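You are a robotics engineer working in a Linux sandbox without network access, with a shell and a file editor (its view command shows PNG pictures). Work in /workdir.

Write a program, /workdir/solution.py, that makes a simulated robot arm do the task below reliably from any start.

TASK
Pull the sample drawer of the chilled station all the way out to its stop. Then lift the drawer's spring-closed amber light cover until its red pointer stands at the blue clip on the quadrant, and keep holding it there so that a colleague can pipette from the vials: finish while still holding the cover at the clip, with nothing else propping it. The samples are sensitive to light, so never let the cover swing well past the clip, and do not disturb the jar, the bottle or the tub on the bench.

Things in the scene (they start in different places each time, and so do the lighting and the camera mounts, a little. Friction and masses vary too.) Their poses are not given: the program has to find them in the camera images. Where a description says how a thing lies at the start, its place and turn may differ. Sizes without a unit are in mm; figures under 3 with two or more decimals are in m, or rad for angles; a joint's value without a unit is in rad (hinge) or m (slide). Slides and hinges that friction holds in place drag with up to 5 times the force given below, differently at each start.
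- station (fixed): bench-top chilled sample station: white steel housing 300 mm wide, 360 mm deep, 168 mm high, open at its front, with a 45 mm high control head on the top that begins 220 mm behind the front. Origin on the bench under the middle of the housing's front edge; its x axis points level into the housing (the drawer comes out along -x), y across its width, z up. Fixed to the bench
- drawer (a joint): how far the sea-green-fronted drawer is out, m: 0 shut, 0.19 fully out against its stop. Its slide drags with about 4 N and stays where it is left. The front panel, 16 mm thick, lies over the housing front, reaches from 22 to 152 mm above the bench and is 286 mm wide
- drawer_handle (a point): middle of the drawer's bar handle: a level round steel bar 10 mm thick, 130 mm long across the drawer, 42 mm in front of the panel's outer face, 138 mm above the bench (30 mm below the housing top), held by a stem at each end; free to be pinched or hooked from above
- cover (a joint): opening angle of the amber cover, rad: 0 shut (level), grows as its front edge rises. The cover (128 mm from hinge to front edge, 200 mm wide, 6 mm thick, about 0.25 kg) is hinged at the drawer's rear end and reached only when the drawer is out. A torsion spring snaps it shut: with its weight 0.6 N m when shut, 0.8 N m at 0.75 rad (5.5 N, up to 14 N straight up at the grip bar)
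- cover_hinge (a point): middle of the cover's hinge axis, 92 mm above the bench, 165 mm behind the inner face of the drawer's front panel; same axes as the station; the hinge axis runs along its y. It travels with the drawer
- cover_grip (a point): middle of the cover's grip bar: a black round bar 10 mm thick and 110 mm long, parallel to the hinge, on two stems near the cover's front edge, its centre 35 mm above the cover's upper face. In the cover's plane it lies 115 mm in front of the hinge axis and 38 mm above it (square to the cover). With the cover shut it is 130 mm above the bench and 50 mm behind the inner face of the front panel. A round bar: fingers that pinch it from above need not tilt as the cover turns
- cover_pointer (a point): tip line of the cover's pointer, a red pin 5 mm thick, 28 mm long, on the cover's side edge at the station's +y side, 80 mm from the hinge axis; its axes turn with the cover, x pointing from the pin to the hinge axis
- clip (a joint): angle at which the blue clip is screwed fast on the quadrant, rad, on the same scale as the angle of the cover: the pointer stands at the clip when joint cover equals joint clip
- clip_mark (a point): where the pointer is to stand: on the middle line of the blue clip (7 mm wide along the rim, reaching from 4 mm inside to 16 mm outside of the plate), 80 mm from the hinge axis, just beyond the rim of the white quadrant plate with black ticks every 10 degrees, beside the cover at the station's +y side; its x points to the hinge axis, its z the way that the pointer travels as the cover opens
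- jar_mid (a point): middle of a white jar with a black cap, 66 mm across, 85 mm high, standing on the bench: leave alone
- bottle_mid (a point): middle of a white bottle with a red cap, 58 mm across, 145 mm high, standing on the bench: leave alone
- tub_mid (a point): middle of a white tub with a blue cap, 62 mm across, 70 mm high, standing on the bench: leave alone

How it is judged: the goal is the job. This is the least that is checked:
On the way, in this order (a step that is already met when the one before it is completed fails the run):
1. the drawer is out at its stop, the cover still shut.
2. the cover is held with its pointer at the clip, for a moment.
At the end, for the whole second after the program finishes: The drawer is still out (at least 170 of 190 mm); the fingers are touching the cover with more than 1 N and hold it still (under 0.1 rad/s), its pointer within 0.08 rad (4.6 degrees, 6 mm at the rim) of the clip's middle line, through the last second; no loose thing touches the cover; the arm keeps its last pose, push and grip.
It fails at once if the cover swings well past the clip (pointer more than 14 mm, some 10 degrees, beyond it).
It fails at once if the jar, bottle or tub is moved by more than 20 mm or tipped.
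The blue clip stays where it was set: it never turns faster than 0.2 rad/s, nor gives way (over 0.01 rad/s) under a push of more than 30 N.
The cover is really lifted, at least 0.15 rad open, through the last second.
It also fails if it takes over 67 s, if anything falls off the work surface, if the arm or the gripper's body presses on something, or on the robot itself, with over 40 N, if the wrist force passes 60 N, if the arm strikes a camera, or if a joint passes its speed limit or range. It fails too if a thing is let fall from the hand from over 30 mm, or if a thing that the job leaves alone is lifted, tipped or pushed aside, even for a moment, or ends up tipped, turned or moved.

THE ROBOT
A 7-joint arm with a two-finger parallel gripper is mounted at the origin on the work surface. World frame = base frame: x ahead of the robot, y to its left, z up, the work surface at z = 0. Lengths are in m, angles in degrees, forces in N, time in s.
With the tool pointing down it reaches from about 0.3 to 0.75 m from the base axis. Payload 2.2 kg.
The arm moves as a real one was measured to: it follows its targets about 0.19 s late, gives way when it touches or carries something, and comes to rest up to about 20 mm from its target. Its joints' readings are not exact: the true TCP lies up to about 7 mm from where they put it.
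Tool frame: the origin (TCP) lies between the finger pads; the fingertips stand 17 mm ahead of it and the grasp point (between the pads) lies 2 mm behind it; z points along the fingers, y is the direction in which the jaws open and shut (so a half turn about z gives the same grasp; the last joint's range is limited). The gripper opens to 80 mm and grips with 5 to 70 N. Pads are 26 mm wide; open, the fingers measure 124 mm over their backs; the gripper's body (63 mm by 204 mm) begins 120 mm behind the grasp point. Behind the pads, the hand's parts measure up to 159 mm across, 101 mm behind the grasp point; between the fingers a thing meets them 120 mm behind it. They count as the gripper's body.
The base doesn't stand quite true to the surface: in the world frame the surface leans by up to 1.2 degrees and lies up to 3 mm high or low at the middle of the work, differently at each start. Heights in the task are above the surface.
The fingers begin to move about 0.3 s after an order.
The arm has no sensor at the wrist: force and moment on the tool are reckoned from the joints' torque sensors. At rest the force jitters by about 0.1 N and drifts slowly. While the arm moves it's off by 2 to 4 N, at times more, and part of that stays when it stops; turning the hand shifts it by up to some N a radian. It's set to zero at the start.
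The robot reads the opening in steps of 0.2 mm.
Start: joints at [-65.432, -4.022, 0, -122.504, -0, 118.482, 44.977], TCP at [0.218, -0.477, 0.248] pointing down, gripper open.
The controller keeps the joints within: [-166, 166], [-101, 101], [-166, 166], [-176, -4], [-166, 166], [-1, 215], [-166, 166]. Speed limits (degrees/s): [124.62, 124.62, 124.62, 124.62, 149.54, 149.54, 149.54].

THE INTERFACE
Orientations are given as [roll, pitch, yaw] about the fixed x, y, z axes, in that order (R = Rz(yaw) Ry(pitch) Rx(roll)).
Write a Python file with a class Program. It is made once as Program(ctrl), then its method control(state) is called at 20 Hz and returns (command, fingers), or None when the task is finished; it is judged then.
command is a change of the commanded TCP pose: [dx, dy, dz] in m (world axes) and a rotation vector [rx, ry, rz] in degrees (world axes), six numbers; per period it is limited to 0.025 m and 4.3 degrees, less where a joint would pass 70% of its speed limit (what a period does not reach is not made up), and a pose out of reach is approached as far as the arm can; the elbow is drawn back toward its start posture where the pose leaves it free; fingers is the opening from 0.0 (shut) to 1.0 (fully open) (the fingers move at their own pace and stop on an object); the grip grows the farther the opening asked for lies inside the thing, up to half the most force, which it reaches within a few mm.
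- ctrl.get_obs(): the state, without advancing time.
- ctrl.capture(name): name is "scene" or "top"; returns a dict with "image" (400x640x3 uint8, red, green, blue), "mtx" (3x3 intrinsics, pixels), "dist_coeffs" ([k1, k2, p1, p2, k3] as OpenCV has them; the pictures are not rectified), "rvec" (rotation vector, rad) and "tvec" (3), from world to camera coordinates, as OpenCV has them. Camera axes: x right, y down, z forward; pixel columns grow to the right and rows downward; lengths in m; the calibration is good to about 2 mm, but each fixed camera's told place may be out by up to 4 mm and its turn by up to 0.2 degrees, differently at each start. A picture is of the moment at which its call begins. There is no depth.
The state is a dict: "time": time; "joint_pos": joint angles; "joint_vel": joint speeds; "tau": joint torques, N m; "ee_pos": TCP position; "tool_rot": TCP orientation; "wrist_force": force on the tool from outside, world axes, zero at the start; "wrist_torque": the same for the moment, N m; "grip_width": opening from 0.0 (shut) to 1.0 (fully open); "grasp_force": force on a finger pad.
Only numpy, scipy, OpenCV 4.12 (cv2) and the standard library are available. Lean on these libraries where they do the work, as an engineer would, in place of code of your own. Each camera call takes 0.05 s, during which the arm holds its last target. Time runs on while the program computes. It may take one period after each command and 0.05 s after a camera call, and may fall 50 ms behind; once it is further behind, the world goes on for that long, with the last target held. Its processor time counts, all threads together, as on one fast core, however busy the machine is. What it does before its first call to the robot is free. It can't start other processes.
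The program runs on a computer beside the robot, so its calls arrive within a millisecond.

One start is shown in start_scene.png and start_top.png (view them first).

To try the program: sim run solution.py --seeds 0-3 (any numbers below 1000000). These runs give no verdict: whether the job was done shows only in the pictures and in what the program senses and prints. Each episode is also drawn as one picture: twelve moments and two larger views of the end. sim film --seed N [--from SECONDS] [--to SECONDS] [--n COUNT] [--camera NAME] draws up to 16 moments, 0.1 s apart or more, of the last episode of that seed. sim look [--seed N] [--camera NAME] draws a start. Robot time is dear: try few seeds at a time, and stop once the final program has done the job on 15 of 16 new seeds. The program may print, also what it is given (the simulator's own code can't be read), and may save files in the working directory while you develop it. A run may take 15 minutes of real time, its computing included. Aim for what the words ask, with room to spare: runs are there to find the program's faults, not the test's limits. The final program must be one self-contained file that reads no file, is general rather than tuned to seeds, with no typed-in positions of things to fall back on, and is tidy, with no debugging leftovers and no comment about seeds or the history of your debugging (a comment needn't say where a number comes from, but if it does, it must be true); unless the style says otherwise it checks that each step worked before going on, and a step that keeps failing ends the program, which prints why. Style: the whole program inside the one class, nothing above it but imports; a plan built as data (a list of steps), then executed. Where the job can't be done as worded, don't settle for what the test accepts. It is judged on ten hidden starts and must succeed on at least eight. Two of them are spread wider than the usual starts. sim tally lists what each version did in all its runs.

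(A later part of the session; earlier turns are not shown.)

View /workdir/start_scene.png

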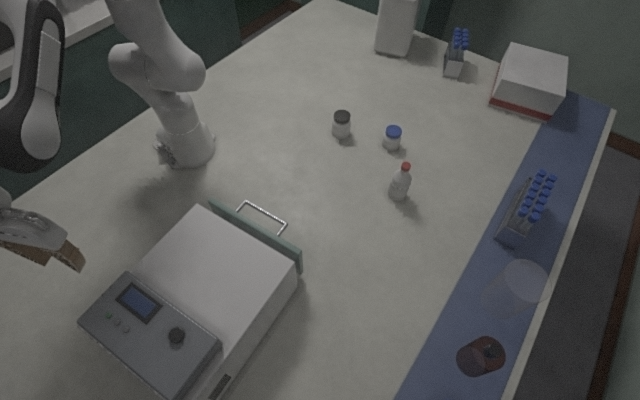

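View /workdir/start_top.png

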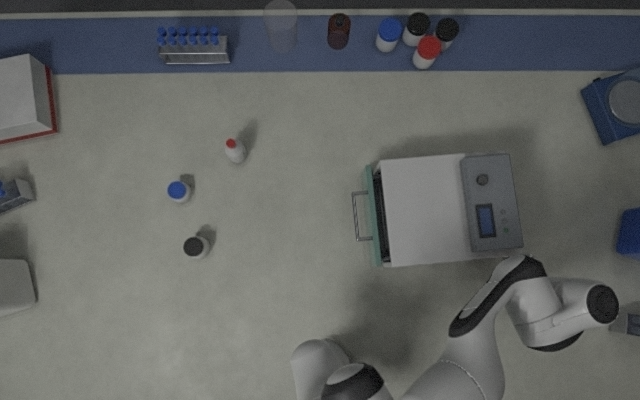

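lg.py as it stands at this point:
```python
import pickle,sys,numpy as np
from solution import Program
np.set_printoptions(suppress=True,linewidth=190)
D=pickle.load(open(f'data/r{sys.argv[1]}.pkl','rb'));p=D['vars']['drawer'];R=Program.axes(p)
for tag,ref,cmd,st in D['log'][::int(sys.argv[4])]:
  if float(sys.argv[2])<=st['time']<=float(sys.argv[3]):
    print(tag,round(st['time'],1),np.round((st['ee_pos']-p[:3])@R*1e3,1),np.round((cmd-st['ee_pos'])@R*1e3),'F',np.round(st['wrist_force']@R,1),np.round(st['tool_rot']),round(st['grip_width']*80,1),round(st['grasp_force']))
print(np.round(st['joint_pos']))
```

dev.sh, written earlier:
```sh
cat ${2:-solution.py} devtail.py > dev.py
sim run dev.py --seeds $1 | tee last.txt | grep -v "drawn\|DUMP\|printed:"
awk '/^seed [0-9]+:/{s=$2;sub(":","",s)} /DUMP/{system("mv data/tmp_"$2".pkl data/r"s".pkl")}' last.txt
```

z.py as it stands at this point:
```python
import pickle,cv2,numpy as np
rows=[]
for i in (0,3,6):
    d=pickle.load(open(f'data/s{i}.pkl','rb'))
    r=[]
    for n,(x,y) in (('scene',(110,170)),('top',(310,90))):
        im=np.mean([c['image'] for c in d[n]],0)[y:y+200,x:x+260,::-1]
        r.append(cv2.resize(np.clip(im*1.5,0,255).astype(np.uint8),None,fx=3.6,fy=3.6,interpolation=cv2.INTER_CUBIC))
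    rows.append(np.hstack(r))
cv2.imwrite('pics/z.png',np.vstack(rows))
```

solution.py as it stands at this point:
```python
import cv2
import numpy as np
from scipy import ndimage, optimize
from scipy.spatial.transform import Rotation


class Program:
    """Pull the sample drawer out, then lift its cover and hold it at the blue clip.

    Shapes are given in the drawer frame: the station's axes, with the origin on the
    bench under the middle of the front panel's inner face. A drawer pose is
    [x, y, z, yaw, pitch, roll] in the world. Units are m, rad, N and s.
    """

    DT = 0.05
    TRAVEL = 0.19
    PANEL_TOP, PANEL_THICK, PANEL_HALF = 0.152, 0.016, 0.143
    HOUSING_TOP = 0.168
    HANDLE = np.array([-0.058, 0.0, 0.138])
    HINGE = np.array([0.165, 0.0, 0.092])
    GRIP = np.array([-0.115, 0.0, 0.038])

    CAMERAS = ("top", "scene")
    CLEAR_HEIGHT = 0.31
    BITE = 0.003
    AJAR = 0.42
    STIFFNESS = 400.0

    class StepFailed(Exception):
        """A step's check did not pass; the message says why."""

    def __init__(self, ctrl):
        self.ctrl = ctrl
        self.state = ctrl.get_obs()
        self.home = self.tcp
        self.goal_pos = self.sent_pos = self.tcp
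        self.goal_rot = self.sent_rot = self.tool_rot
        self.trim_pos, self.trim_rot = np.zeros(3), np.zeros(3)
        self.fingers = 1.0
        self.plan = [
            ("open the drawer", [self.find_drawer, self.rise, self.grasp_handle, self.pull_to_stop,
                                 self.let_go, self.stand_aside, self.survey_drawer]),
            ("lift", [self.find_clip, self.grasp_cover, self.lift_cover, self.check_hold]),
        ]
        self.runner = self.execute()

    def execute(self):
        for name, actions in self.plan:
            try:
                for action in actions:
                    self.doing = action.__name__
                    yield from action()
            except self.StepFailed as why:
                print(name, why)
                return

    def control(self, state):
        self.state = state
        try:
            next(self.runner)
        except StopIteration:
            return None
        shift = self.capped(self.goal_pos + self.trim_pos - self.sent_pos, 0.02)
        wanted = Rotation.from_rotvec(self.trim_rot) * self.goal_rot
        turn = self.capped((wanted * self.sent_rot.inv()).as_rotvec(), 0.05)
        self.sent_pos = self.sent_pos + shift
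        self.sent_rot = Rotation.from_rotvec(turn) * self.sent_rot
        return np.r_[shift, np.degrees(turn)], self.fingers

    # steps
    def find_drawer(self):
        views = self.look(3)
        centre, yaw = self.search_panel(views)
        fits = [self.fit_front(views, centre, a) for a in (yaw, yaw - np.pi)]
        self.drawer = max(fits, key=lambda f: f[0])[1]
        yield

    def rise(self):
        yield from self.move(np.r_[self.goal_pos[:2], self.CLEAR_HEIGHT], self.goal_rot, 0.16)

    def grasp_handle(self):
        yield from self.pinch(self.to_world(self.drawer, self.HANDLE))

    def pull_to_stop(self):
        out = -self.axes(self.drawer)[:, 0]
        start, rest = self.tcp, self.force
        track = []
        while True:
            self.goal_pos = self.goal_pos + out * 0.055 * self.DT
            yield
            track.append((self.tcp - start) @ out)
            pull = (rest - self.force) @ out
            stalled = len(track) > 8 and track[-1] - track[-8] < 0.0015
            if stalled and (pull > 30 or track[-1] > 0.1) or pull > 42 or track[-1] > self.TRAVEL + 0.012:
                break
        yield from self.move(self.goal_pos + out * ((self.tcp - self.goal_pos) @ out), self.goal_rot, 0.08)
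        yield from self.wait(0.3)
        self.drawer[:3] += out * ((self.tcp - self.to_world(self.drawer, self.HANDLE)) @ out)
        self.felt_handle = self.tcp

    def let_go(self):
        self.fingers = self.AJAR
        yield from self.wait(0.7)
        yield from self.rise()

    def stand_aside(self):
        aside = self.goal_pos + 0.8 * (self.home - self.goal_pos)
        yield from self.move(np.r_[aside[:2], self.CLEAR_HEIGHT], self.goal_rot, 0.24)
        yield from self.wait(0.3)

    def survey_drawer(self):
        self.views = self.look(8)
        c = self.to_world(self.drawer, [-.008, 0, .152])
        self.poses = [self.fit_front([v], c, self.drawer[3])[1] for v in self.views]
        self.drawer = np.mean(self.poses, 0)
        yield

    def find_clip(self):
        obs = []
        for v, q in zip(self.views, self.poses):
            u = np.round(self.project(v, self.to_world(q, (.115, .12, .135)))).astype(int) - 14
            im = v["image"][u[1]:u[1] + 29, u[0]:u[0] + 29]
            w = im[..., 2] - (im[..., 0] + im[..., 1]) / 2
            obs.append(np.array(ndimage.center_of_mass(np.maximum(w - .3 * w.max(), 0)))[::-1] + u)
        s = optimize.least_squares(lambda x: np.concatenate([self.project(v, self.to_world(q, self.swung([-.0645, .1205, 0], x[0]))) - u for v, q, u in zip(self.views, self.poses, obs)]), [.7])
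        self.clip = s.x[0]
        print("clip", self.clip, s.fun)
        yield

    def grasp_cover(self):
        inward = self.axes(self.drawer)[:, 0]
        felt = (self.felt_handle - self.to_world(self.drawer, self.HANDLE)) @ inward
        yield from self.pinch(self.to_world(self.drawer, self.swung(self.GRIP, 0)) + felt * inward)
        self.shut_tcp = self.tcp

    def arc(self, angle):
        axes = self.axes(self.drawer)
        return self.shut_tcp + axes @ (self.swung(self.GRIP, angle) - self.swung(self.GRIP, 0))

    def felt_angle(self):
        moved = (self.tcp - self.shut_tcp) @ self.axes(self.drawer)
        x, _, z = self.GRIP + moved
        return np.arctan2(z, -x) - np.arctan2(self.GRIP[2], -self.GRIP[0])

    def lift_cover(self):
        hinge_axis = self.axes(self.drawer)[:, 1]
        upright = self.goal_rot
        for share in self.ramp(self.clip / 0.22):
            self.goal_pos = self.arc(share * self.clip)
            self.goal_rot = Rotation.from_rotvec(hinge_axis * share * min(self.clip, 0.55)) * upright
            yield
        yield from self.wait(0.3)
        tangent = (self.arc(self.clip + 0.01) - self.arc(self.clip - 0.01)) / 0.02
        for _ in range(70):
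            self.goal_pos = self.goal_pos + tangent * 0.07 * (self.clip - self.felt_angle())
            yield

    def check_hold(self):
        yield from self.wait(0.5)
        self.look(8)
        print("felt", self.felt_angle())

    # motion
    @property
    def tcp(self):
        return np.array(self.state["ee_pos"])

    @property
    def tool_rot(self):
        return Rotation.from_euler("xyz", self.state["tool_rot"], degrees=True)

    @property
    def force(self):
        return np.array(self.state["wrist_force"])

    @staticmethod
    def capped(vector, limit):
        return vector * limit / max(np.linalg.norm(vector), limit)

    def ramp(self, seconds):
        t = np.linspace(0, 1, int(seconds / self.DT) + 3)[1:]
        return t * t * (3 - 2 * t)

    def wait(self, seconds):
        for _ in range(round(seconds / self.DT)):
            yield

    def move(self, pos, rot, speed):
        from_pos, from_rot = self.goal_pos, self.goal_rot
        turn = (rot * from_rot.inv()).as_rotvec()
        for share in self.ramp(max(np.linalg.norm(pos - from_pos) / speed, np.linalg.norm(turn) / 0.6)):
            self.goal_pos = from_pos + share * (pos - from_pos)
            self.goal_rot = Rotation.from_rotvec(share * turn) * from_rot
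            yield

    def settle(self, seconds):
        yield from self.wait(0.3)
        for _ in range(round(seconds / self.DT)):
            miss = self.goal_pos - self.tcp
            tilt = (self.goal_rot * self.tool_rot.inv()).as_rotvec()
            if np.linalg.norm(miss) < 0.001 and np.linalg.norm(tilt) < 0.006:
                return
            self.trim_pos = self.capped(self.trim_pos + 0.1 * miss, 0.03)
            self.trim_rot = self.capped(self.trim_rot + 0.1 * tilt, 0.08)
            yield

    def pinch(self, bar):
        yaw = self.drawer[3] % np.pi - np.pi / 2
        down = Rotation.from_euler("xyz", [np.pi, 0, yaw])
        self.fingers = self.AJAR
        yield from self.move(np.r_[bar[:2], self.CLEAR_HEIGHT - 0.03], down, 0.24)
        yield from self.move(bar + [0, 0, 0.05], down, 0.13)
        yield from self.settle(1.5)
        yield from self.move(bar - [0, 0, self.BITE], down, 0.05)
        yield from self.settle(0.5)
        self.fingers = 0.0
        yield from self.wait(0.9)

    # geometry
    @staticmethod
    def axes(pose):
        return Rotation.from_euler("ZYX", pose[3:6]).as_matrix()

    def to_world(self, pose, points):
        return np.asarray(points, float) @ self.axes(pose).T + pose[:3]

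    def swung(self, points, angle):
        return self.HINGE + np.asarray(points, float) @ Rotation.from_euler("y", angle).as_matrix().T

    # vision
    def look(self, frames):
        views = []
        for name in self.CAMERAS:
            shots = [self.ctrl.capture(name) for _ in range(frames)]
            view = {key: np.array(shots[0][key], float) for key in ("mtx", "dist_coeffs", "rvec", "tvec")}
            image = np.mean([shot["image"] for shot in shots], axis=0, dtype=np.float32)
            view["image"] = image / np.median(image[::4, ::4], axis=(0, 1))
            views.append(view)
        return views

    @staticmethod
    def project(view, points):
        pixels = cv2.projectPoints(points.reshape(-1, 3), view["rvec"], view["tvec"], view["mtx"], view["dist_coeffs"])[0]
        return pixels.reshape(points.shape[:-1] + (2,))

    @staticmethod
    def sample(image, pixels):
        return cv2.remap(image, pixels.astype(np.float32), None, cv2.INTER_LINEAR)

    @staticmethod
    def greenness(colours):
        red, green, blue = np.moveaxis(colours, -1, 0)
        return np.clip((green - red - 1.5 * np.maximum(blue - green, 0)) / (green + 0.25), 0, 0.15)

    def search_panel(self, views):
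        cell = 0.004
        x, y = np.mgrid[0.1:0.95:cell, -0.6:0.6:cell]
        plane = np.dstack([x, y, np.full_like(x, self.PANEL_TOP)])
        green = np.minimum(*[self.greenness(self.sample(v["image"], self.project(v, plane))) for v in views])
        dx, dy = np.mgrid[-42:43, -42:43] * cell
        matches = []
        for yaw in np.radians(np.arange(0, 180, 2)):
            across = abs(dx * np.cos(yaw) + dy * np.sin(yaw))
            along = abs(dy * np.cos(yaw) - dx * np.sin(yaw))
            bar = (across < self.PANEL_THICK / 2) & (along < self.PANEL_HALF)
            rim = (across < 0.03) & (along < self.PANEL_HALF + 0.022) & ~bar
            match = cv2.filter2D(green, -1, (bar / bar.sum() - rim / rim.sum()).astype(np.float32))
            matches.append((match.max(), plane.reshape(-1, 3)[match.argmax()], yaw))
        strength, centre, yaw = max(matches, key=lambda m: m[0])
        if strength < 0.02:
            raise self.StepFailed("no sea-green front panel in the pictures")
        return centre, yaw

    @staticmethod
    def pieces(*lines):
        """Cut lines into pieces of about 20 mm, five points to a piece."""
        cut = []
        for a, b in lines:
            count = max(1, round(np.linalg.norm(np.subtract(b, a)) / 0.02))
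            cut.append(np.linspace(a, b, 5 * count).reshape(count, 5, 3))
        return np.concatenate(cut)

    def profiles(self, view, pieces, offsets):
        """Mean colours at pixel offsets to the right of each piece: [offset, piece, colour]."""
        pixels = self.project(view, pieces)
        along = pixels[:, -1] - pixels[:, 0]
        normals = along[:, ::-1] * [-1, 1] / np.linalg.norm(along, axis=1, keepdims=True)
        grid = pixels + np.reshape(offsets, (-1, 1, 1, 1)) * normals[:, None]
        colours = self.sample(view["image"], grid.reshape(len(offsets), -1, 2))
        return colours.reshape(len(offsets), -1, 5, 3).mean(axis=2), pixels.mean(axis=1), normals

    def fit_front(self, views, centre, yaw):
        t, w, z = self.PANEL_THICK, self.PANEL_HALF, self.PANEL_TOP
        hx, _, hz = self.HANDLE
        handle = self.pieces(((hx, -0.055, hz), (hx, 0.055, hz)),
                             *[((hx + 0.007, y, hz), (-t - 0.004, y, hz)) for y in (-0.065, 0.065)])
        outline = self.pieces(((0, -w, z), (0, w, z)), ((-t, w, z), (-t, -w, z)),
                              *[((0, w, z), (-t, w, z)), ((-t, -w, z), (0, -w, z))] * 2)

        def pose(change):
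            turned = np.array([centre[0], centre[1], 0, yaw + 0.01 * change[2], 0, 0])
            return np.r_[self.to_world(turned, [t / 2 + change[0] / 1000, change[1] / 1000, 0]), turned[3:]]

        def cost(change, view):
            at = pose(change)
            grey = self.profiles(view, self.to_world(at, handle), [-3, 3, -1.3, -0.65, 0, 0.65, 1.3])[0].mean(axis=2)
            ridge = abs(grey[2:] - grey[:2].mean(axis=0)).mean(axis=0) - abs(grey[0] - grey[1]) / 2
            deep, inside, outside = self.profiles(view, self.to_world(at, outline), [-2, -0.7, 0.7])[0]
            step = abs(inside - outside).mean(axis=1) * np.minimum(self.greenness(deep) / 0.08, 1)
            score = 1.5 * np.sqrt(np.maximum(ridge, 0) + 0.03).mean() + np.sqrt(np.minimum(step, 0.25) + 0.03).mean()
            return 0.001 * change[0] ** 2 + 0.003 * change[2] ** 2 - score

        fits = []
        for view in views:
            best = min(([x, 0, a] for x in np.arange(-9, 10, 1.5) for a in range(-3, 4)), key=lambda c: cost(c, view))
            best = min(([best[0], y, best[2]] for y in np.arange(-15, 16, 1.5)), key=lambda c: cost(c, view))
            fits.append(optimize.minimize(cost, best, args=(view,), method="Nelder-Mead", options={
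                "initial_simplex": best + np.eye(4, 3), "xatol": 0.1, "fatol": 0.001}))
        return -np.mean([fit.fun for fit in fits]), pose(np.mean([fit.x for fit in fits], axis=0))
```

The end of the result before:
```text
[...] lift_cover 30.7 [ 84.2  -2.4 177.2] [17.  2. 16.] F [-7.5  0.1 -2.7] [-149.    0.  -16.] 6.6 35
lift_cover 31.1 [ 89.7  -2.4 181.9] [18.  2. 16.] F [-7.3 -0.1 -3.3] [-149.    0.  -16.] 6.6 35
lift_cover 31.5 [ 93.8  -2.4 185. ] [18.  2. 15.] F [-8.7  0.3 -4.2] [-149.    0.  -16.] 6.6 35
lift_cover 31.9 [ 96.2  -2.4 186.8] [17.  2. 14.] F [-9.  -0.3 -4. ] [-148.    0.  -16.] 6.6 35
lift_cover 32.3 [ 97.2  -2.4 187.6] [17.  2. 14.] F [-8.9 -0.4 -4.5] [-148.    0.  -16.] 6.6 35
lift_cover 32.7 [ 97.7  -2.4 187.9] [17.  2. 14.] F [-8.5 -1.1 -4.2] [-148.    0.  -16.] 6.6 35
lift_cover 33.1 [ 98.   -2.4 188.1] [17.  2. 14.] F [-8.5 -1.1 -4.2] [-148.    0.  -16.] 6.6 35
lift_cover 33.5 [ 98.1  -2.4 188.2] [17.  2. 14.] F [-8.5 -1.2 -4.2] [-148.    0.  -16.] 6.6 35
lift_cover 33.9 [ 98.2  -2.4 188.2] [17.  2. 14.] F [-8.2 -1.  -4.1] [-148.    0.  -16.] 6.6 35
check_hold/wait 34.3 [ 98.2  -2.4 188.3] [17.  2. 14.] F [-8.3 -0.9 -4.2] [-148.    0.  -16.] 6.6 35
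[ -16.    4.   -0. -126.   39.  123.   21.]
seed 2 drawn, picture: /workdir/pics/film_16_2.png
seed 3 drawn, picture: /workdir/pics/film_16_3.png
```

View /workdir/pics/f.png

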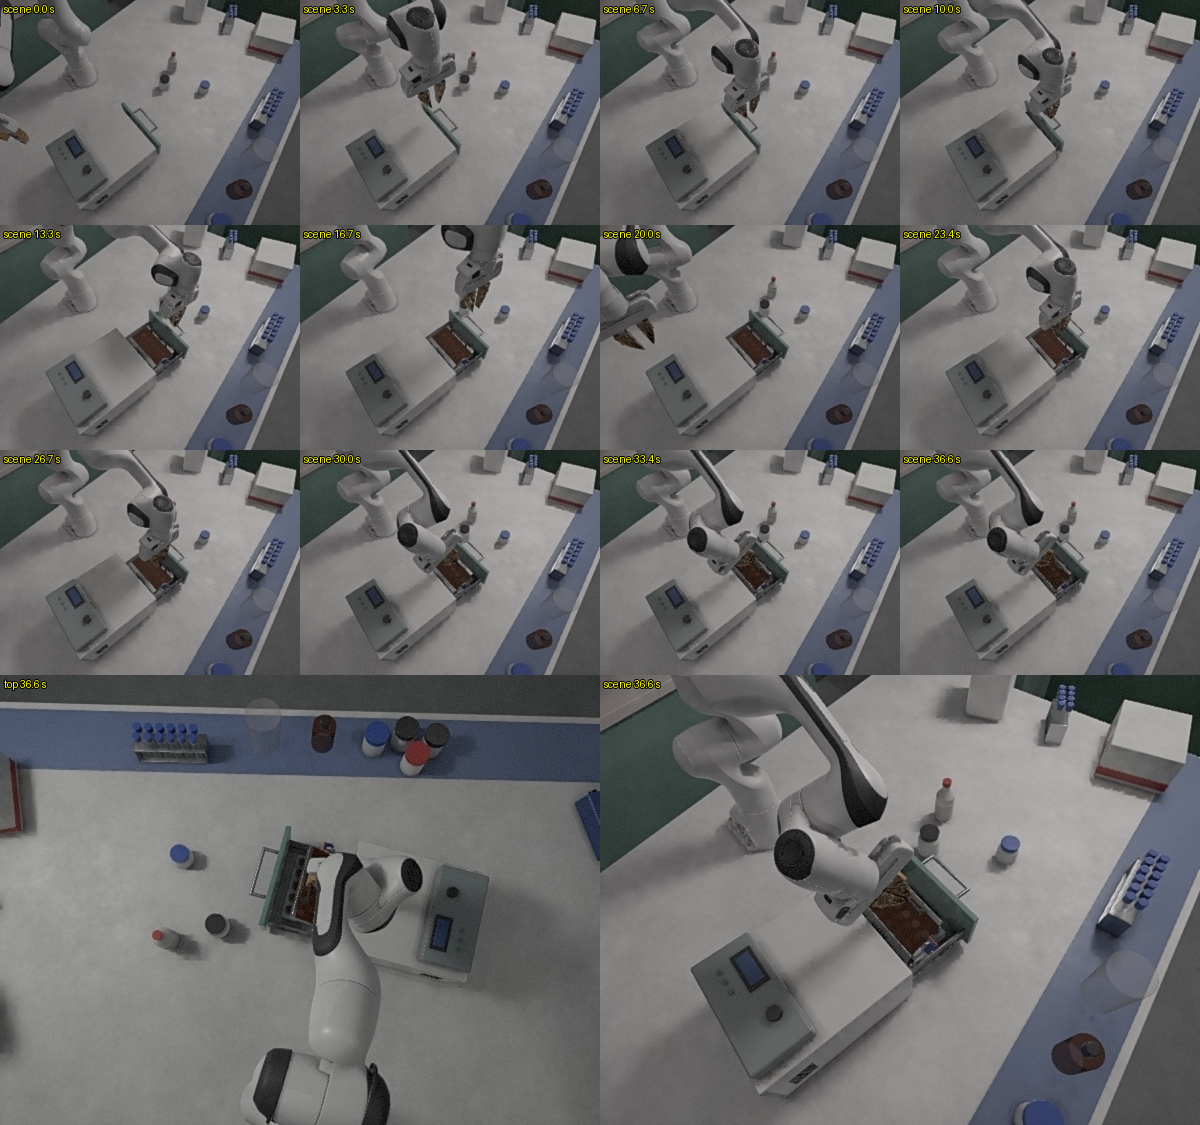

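```bash
cd /workdir; python3 - <<'E'
s=open('solution.py').read()
a=s.index('    def lift_cover');b=s.index('    def check_hold')
s=s[:a]+'''    def lift_cover(self):
        inward, hinge_axis, _ = self.axes(self.drawer).T
        upright = self.goal_rot
        extra = 0.0
        for share in np.r_[self.ramp(self.clip / 0.18), np.ones(70)]:
            angle = share * self.clip
            felt = self.felt_angle()
            lever = self.HINGE[0] - self.swung(self.GRIP, angle)[0]
            sag = min(1, 5 * share) * 0.7 * (0.6 + 0.27 * angle) / lever / self.STIFFNESS
            if share == 1:
                extra += 0.007 * np.clip(self.clip - felt, -0.08, 0.08)
            self.goal_pos = self.arc(angle) + [0, 0, sag + extra] - 0.003 * inward
            self.goal_rot = Rotation.from_rotvec(hinge_axis * share * min(self.clip, 0.55)) * upright
            yield

'''+s[b:]
s=s.replace("self.swung(self.GRIP, 0)) + felt * inward","self.swung(self.GRIP, 0) - [0, 0.022, 0]) + felt * inward")
open('solution.py','w').write(s)
E
bash dev.sh 4-9; python3 lg.py 4 26 70 8
cat > a5.py <<'E'
import pickle,sys,cv2,numpy as np
from solution import Program
P=Program.__new__(Program)
rows=[]
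for s in sys.argv[1:]:
    D=pickle.load(open(f'data/r{s}.pkl','rb'));p=D['vars']['drawer'];r=[]
    op=[l for l in D['looks'] if l[0]=='survey_drawer'][-1]
    for c in (0,1):
        for l in (op,D['looks'][-1]):
            v=l[1][c];u=np.round(P.project(v,P.to_world(p,(.10,.105,.13)))).astype(int)-24
            im=v['image'][u[1]:u[1]+48,u[0]:u[0]+48,::-1]
            r.append(cv2.resize(np.clip(im*190,0,255).astype(np.uint8),None,fx=10,fy=10,interpolation=cv2.INTER_LANCZOS4))
    rows.append(np.hstack(r))
cv2.imwrite('pics/z.png',np.vstack(rows))
E
python3 a5.py 6 7 8 9; cp pics/z.png pics/z2.png; python3 a5.py 2 3 4 5
```

View /workdir/pics/z.png

View /workdir/pics/z2.png

```text
seed 4: ran (37.03 s, 0.38 s of it while the program computed)
  peaks (forces smoothed over 0.04 s; joint_speed as a share of its limit): {'wrist_N': 23.19, 'joint_speed': 0.37}
    clip 0.4755374019273037 [ 0.09570777  0.00830644  0.35271345 -0.49483856]
    felt 0.4684964229221159
seed 5: ran (36.03 s, 0.38 s of it while the program computed)
  peaks (forces smoothed over 0.04 s; joint_speed as a share of its limit): {'wrist_N': 21.9, 'joint_speed': 0.25}
    clip 0.4946957282766987 [0.82327426 0.26098298 1.15156007 0.85184711]
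    felt 0.49076382142314
seed 6: ran (35.56 s, 0.36 s of it while the program computed)
  peaks (forces smoothed over 0.04 s; joint_speed as a share of its limit): {'wrist_N': 20.92, 'joint_speed': 0.25}
    clip 0.5901507742817524 [ 0.36998858  0.21361414  0.325389   -0.48295719]
    felt 0.5838006554946278
seed 7: ran (35.65 s, 0.4 s of it while the program computed)
  peaks (forces smoothed over 0.04 s; joint_speed as a share of its limit): {'wrist_N': 18.96, 'joint_speed': 0.27}
    clip 0.6793664888584284 [ 0.38049524  0.30087067  0.25159534 -0.67235134]
    felt 0.6784063359470135
seed 8: ran (35.52 s, 0.37 s of it while the program computed)
  peaks (forces smoothed over 0.04 s; joint_speed as a share of its limit): {'wrist_N': 25.38, 'joint_speed': 0.28}
    clip 0.4938106334026804 [0.2214496  0.21141439 0.23341175 0.17620872]
    felt 0.4911215507718968
seed 9: ran (36.0 s, 0.45 s of it while the program computed)
  peaks (forces smoothed over 0.04 s; joint_speed as a share of its limit): {'wrist_N': 23.7, 'joint_speed': 0.26}
    clip 0.6690382458471662 [ 0.1146597  -0.43226043  0.35966532 -0.22677935]
    felt 0.6619917065314481
6 run
grasp_cover/pinch/move 26.3 [ 52.  -24.2 152. ] [ -0.   2. -14.] F [-0.7  2.7  0.8] [180.  -0. -15.] 33.6 0
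grasp_cover/pinch/settle/wait 26.7 [ 52.2 -24.1 133.8] [-1.  2.  0.] F [-0.7  1.4  1.2] [179.  -0. -15.] 33.6 0
grasp_cover/pinch/settle 27.1 [ 52.2 -23.5 133.5] [-2.  3. -3.] F [-1.1  0.4  1.8] [179.  -0. -15.] 33.6 0
grasp_cover/pinch/wait 27.5 [ 52.  -22.8 128.9] [-3.  2. -1.] F [-1.1  1.8  2.5] [179.  -0. -15.] 33.6 0
grasp_cover/pinch/wait 27.9 [ 52.1 -22.6 127.8] [-3.  2.  0.] F [-3.2  1.8  2. ] [179.  -0. -15.] 13.1 2
lift_cover 28.3 [ 49.7 -22.6 127.8] [-4.  1.  1.] F [-0.3  1.1  2.8] [180.  -0. -15.] 6.6 35
lift_cover 28.7 [ 49.6 -22.7 127.8] [-2.  2. 10.] F [1.2 0.9 2.6] [180.  -0. -15.] 6.6 35
lift_cover 29.1 [ 49.5 -22.5 128.8] [ 2.  1. 24.] F [-0.9  0.6 -4.4] [-178.    1.  -16.] 6.6 35
lift_cover 29.5 [ 53.7 -22.5 140.3] [ 4.  1. 24.] F [-1.6 -0.3 -6.9] [-172.    1.  -16.] 6.6 35
lift_cover 29.9 [ 59.3 -22.6 152. ] [ 5.  1. 24.] F [-1.   1.3 -7. ] [-166.    1.  -16.] 6.6 35
lift_cover 30.3 [ 65.2 -22.5 161.6] [ 6.  1. 24.] F [-4.   0.1 -7.3] [-160.    1.  -16.] 6.6 35
lift_cover 30.7 [ 69.9 -22.6 168.1] [ 6.  1. 23.] F [-5.6 -0.9 -7.7] [-156.    1.  -16.] 6.6 35
lift_cover 31.1 [ 72.7 -22.6 171.6] [ 3.  1. 23.] F [-3.9 -1.3 -8.7] [-155.    1.  -16.] 6.6 35
lift_cover 31.5 [ 73.9 -22.6 172.9] [ 2.  1. 25.] F [-2.6 -1.  -9.4] [-155.    1.  -16.] 6.6 35
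lift_cover 31.9 [ 75.  -22.6 174.1] [ 1.  1. 26.] F [ -1.4  -0.7 -10.1] [-154.    1.  -16.] 6.6 35
lift_cover 32.3 [ 75.7 -22.6 175. ] [ 0.  1. 28.] F [ -0.8  -1.3 -11.1] [-154.    1.  -16.] 6.6 35
lift_cover 32.7 [ 76.3 -22.6 175.6] [-0.  1. 28.] F [ -1.2  -1.3 -11.7] [-154.    1.  -16.] 6.6 35
lift_cover 33.1 [ 76.7 -22.6 176.1] [-0.  1. 29.] F [ -0.9  -1.3 -11.9] [-154.    1.  -16.] 6.6 35
lift_cover 33.5 [ 77.1 -22.5 176.5] [-1.  1. 30.] F [ -0.9  -1.1 -12.3] [-154.    1.  -16.] 6.6 35
lift_cover 33.9 [ 77.4 -22.5 176.8] [-1.  1. 30.] F [ -0.7  -0.8 -12.3] [-154.    1.  -16.] 6.6 35
lift_cover 34.3 [ 77.6 -22.5 177.1] [-1.  1. 30.] F [ -0.6  -0.6 -12.4] [-154.    1.  -16.] 6.6 35
check_hold/wait 34.7 [ 77.8 -22.5 177.2] [-2.  1. 30.] F [ -0.6  -0.7 -12.6] [-154.    1.  -16.] 6.6 35
[  -7.   12.    3. -117.   32.  129.   37.]
```

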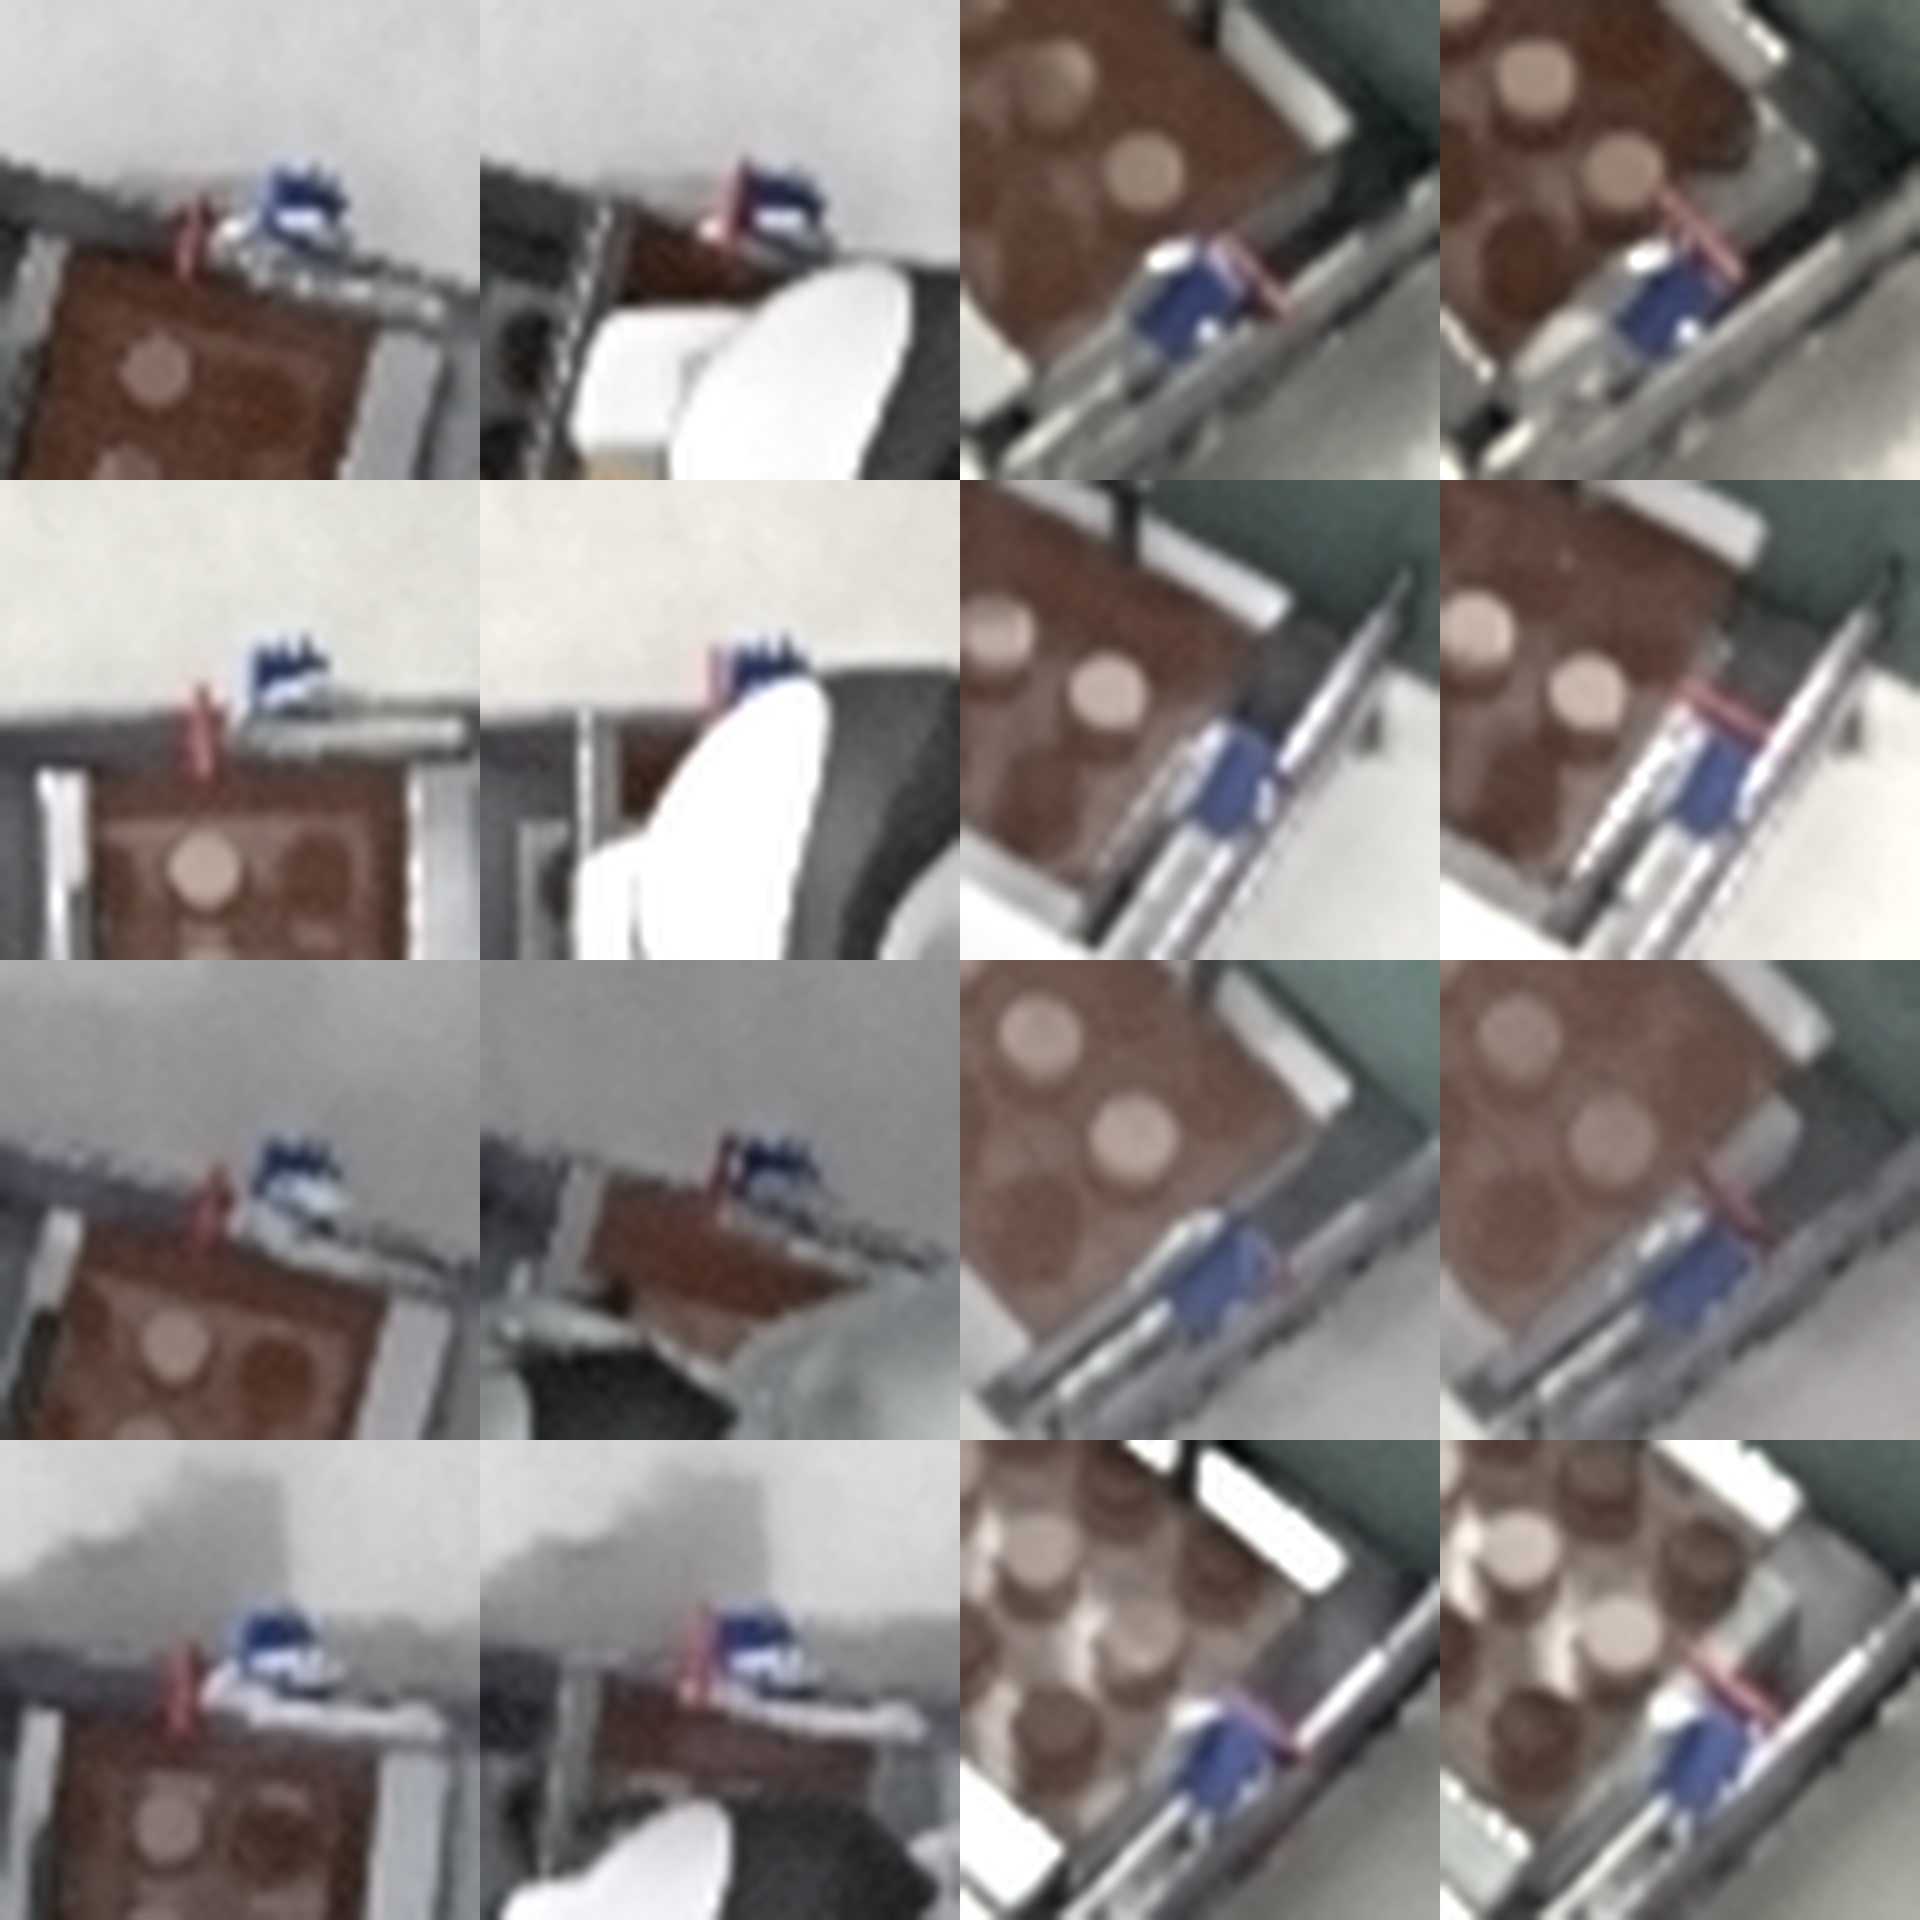

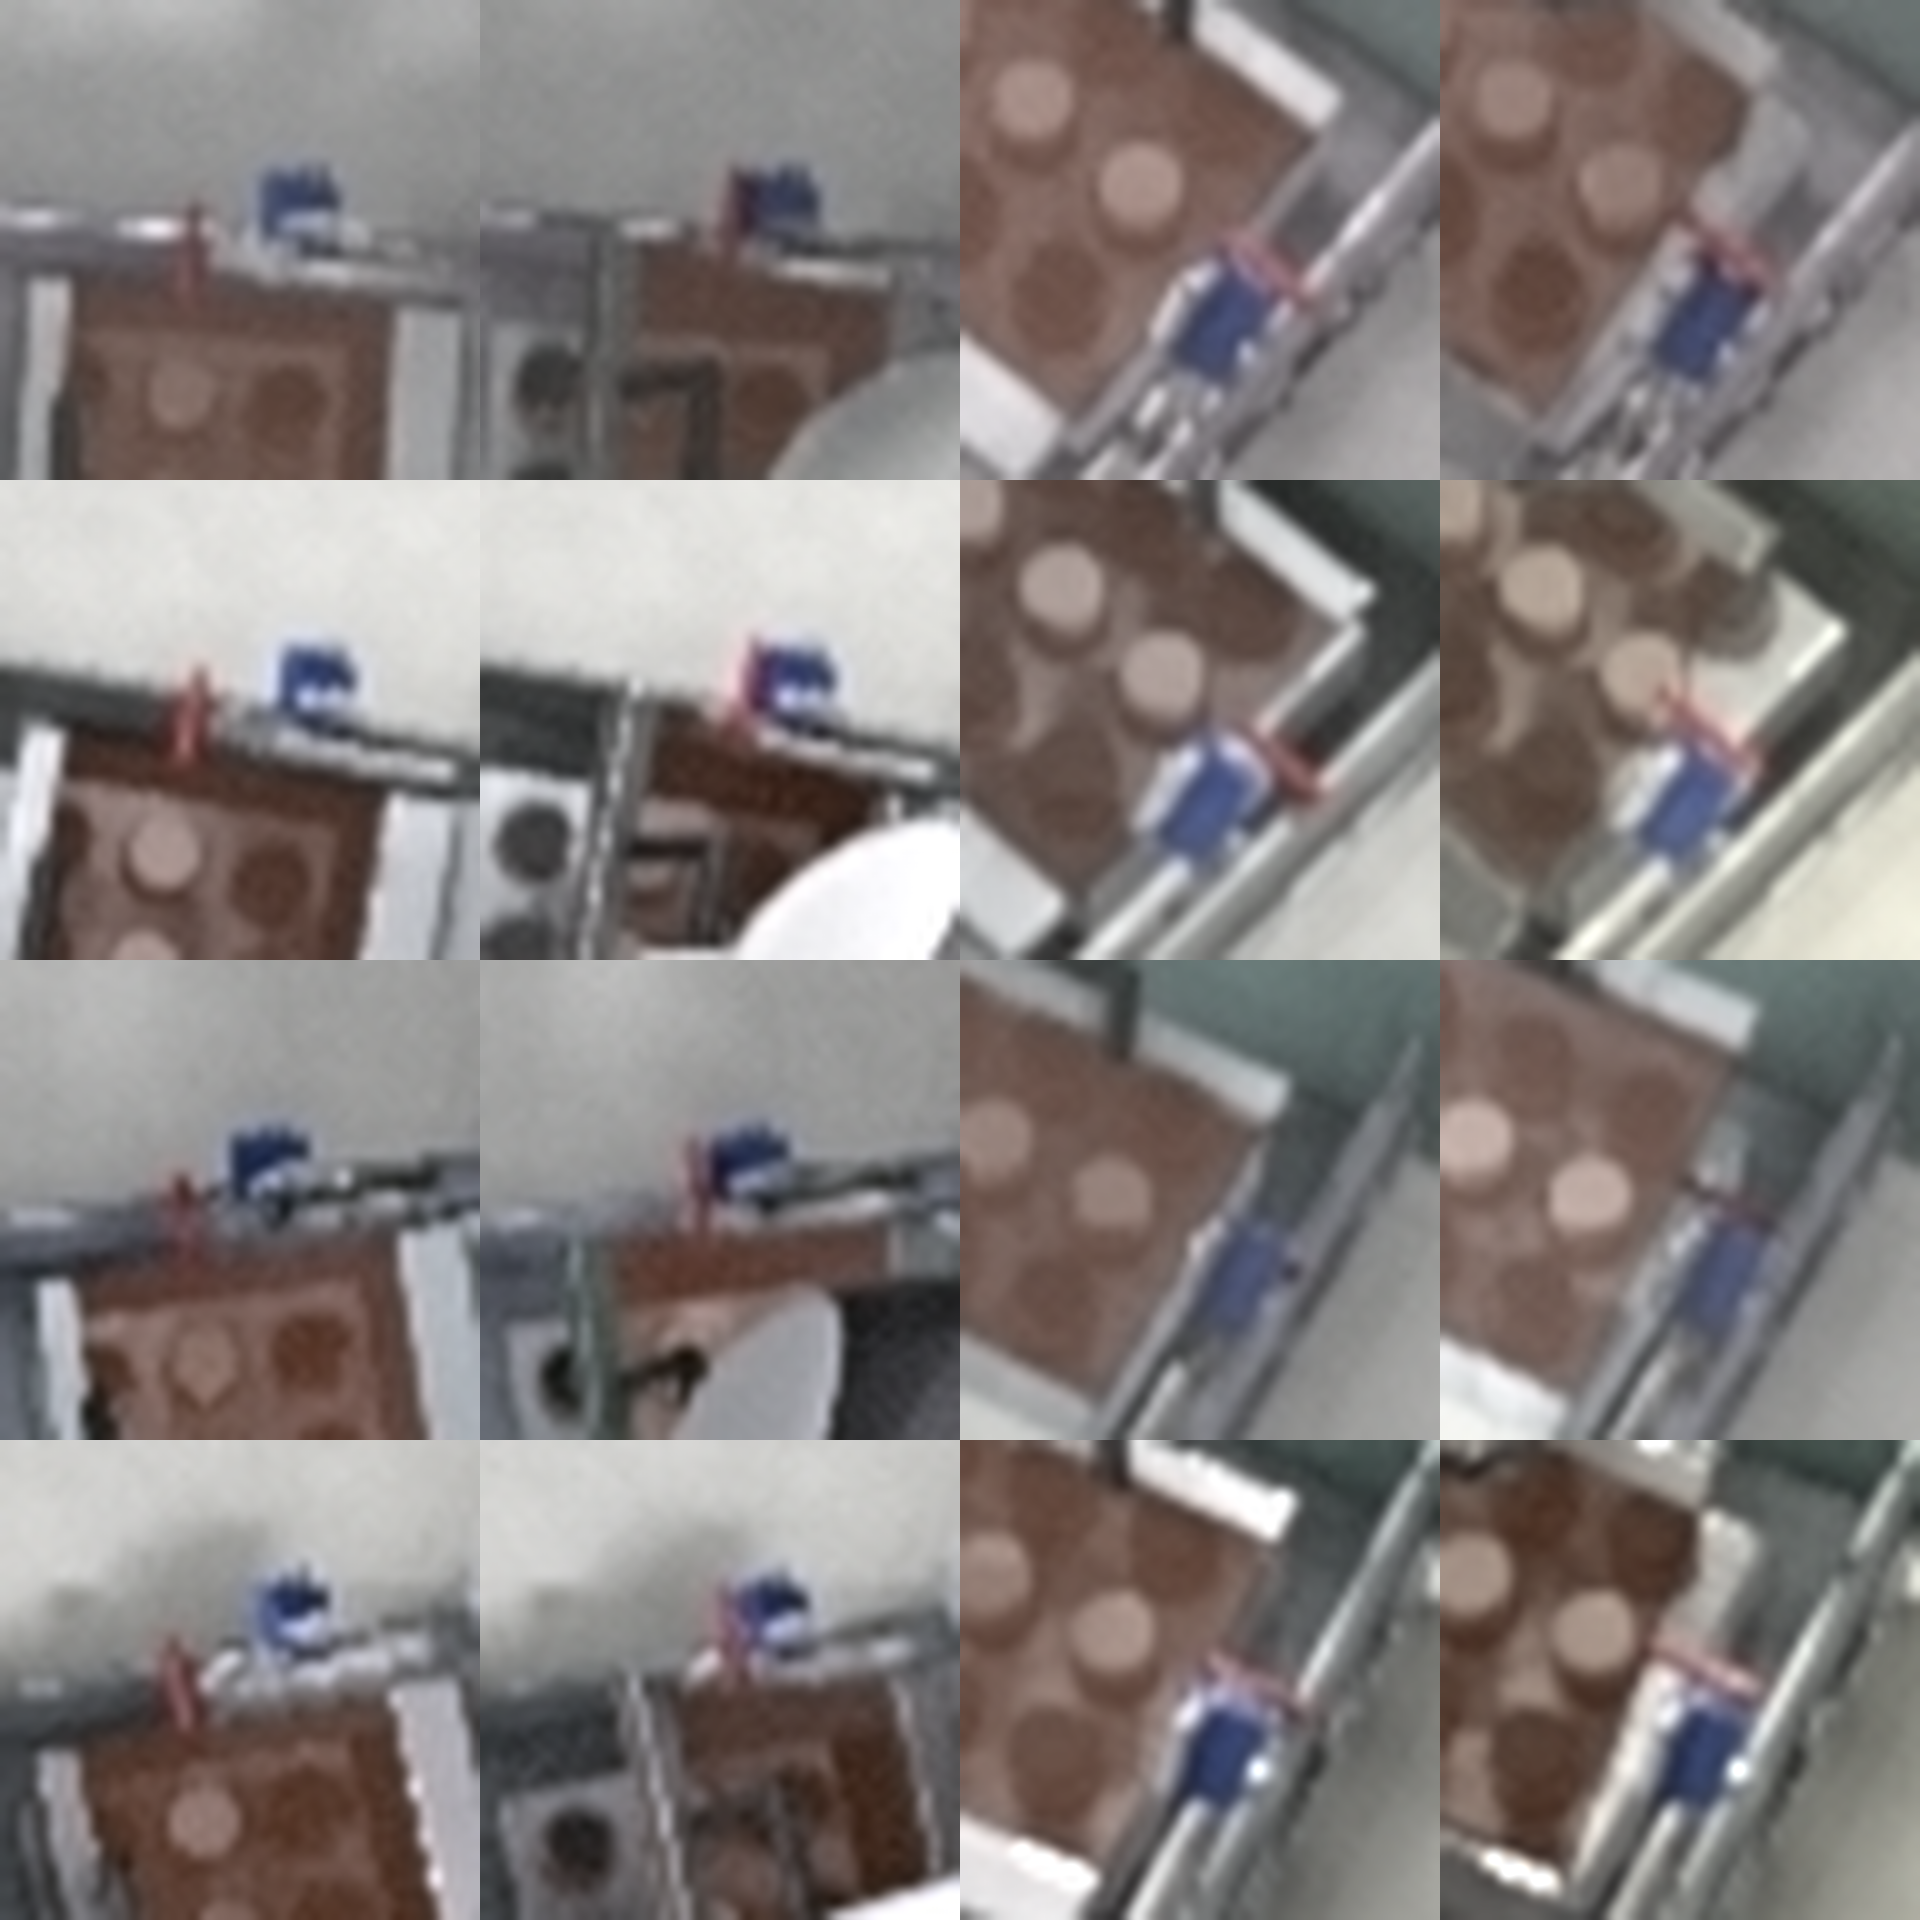

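```bash
cd /workdir; cat > c1.py <<'E'
import pickle,sys,cv2,numpy as np
from scipy import optimize,ndimage
from solution import Program
np.set_printoptions(precision=2,suppress=True,linewidth=190)
P=Program.__new__(Program)
def load(s):
    D=pickle.load(open(f'data/r{s}.pkl','rb'))
    return D,[l for l in D['looks'] if l[0]=='survey_drawer'][-1][1],D['looks'][-1][1]
z=.0955;a,b,c=.037,.049,.147
# right-hand side (seen from above) is the darker one
L=[((c,.095,z),(c,-.095,z)),
 ((a,.097,z),(a,.065,z)),((a,-.078,z),(a,-.097,z)),
 ((b,.065,z),(b,.097,z)),((b,-.097,z),(b,-.078,z)),
 ((b-.003,.1,z),(a+.003,.1,z)),((a+.003,-.1,z),(b-.003,-.1,z)),
 ((c+.011,.1,z),(c+.003,.1,z)),((c+.003,-.1,z),(c+.011,-.1,z)),
 ((-.016,-.135,.152),(-.016,.135,.152)),((.19,.11,.168),(.19,-.11,.168)),
 ((-.013,.143,.152),(-.003,.143,.152)),((-.003,-.143,.152),(-.013,-.143,.152)),((0,-.11,.152),(0,.11,.152))]
PC=P.pieces(*L);ID=np.concatenate([[i]*len(P.pieces(l)) for i,l in enumerate(L)])
def meas(v,pose,reach):
    off=np.arange(-reach-1,reach+1.01,.1)
    col,mid,n=P.profiles(v,P.to_world(pose,PC),off)
    g=-ndimage.gaussian_filter1d(col@[.3,.59,.11],5,axis=0,order=1)[10:-10]*10
    k=g.argmax(0);ok=(k>0)&(k<len(g)-1)&(g.max(0)>.04)
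    return mid+off[10:-10][k][:,None]*n,n,ok
def precise(V,p):
    c0=P.to_world(p,[-.008,0,.152]);poses=[P.fit_front([v],c0,p[3])[1] for v in V];p=np.mean(poses,0)
    mk=lambda x:[p+x[:6]+np.r_[s*x[6:9],0,0,0] for s in (1,-1)]
    for reach in (2,1.2):
        M=[meas(v,q,reach) for v,q in zip(V,poses)]
        def res(x):
            pts=PC.mean(1)+np.outer(ID==10,[x[9],0,0])
            return np.concatenate([(((P.project(v,P.to_world(q,pts))-m)*n).sum(1)+x[10+i])*ok for i,(v,q,(m,n,ok)) in enumerate(zip(V,mk(x),M))]+[x[[2,4,5,8,9,10,11]]/[.004,.01,.01,.004,.01,.2,.2]*.15,x[6:8]/.003*.15])
        r=optimize.least_squares(res,np.zeros(12),loss='soft_l1',f_scale=.15,x_scale=[.001]*3+[.01]*3+[.001]*4+[.3]*2)
        poses=mk(r.x)
    return poses,r,M
if __name__=='__main__':
  A=[];out={}
  for s in range(2,10):
    D,V,H=load(s);poses,r,M=precise(V,D['vars']['drawer']);out[s]=poses
    print(s,r.x*1e3)
    f=r.fun[:2*len(ID)].reshape(2,-1).copy();f[f==0]=np.nan
    A.append([[np.nanmedian(f[c][ID==i]) for i in range(len(L))] for c in (0,1)])
  A=np.array(A);print(A[:,0]);print(A[:,1]);pickle.dump(out,open('data/poses.pkl','wb'))
E
python3 c1.py 2>&1 | grep -v -i "warn\|A.append"
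```

```text
2 [-2.32  2.6  -4.08  7.7   2.72 -5.38  3.64 -1.18 -2.19  1.76 54.02 58.63]
3 [  3.57   1.98  -3.9   -4.55   1.72  25.3    0.67  -0.91  -1.99   1.35 -19.62 275.74]
4 [ -0.79  -0.22   0.36   2.71  -3.72  -2.5    0.08  -1.25  -1.82   1.59 -46.26 207.53]
5 [  0.79   3.    -5.5    4.12  15.61   8.73   0.4    0.85  -6.99   0.8  -44.16 221.61]
6 [ -1.73  -0.73   0.44   4.58  -5.34 -11.44  -0.84  -1.21  -1.04   0.18 -86.6  143.85]
7 [  2.3    0.89  -1.69   1.44  11.8   -0.84   0.09  -0.61  -4.21   0.2   43.08 191.35]
8 [ -2.41   3.55  -4.19  -3.85   7.05  -3.56  -0.81  -1.02   2.28  -0.42  67.73 346.07]
9 [  1.44  -0.69  -6.16   1.    -3.77   0.56   4.29  -0.71  -9.45   0.24 -50.72 220.27]
[[ 0.08 -0.16  0.11  0.02  0.1  -0.43 -0.2  -0.02  0.1  -0.49 -0.09  0.05  0.67  0.55]
 [ 0.23 -0.02  0.19 -0.17 -0.23 -0.7   0.15 -0.01 -0.24 -0.26 -0.11  0.03  0.74  0.39]
 [ 0.06  0.26  0.16 -0.1  -0.15 -0.15 -0.04 -0.06 -0.03 -0.04 -0.11  0.06  0.24  0.07]
 [ 0.19  0.06 -0.04 -0.05 -0.05 -0.34 -0.36  0.07  0.04 -0.05 -0.15  0.22  0.11  0.55]
 [ 0.13  0.17  0.12 -0.04 -0.09 -0.07 -0.21 -0.08 -0.51 -0.13 -0.05  0.29   nan  0.22]
 [ 0.11  0.    0.04  0.08 -0.05 -0.45 -0.05 -0.17  0.07  0.04 -0.12 -0.16  1.12 -0.05]
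 [ 0.05  0.11  0.3   0.23  0.03 -0.06 -0.32 -0.09 -0.49  0.58 -0.06  0.09 -0.08 -0.25]
 [ 0.35  0.01  0.46 -0.26 -0.16 -0.27  0.01 -0.17 -0.6  -0.15 -0.26  0.08  0.95  0.45]]
[[-0.07 -0.19 -0.15  0.11  0.07  0.29 -0.04  0.05 -0.09 -0.8   0.06  0.64 -0.36  0.23]
 [-0.07 -0.05 -0.04  0.25  0.29  0.07 -0.03 -0.23 -0.04 -0.38  0.13   nan  0.01  0.35]
 [-0.1  -0.17 -0.09  0.34  0.01  0.21 -0.1   0.02 -0.02 -0.1   0.26  1.33 -0.1   0.09]
 [-0.17 -0.08  0.02  0.12  0.01  0.39 -0.32 -0.02 -0.01 -0.34  0.17  1.17 -0.14  0.47]
 [-0.04 -0.2  -0.24  0.44  0.42  0.3  -0.03  0.   -0.24 -0.34  0.11  0.99 -0.48  0.26]
 [-0.05 -0.18 -0.12  0.32  0.4   0.52 -0.11 -0.01 -0.07 -0.33  0.11  0.66 -0.32  0.38]
 [-0.13  0.05 -0.06  0.19 -0.25 -0.01  0.01  0.45 -0.16 -0.04  0.79  1.04 -0.1   0.07]
 [-0.2  -0.1  -0.11  0.14  0.25  0.53 -0.05  0.03 -0.07 -0.67  0.17  0.97 -0.32  0.45]]
```

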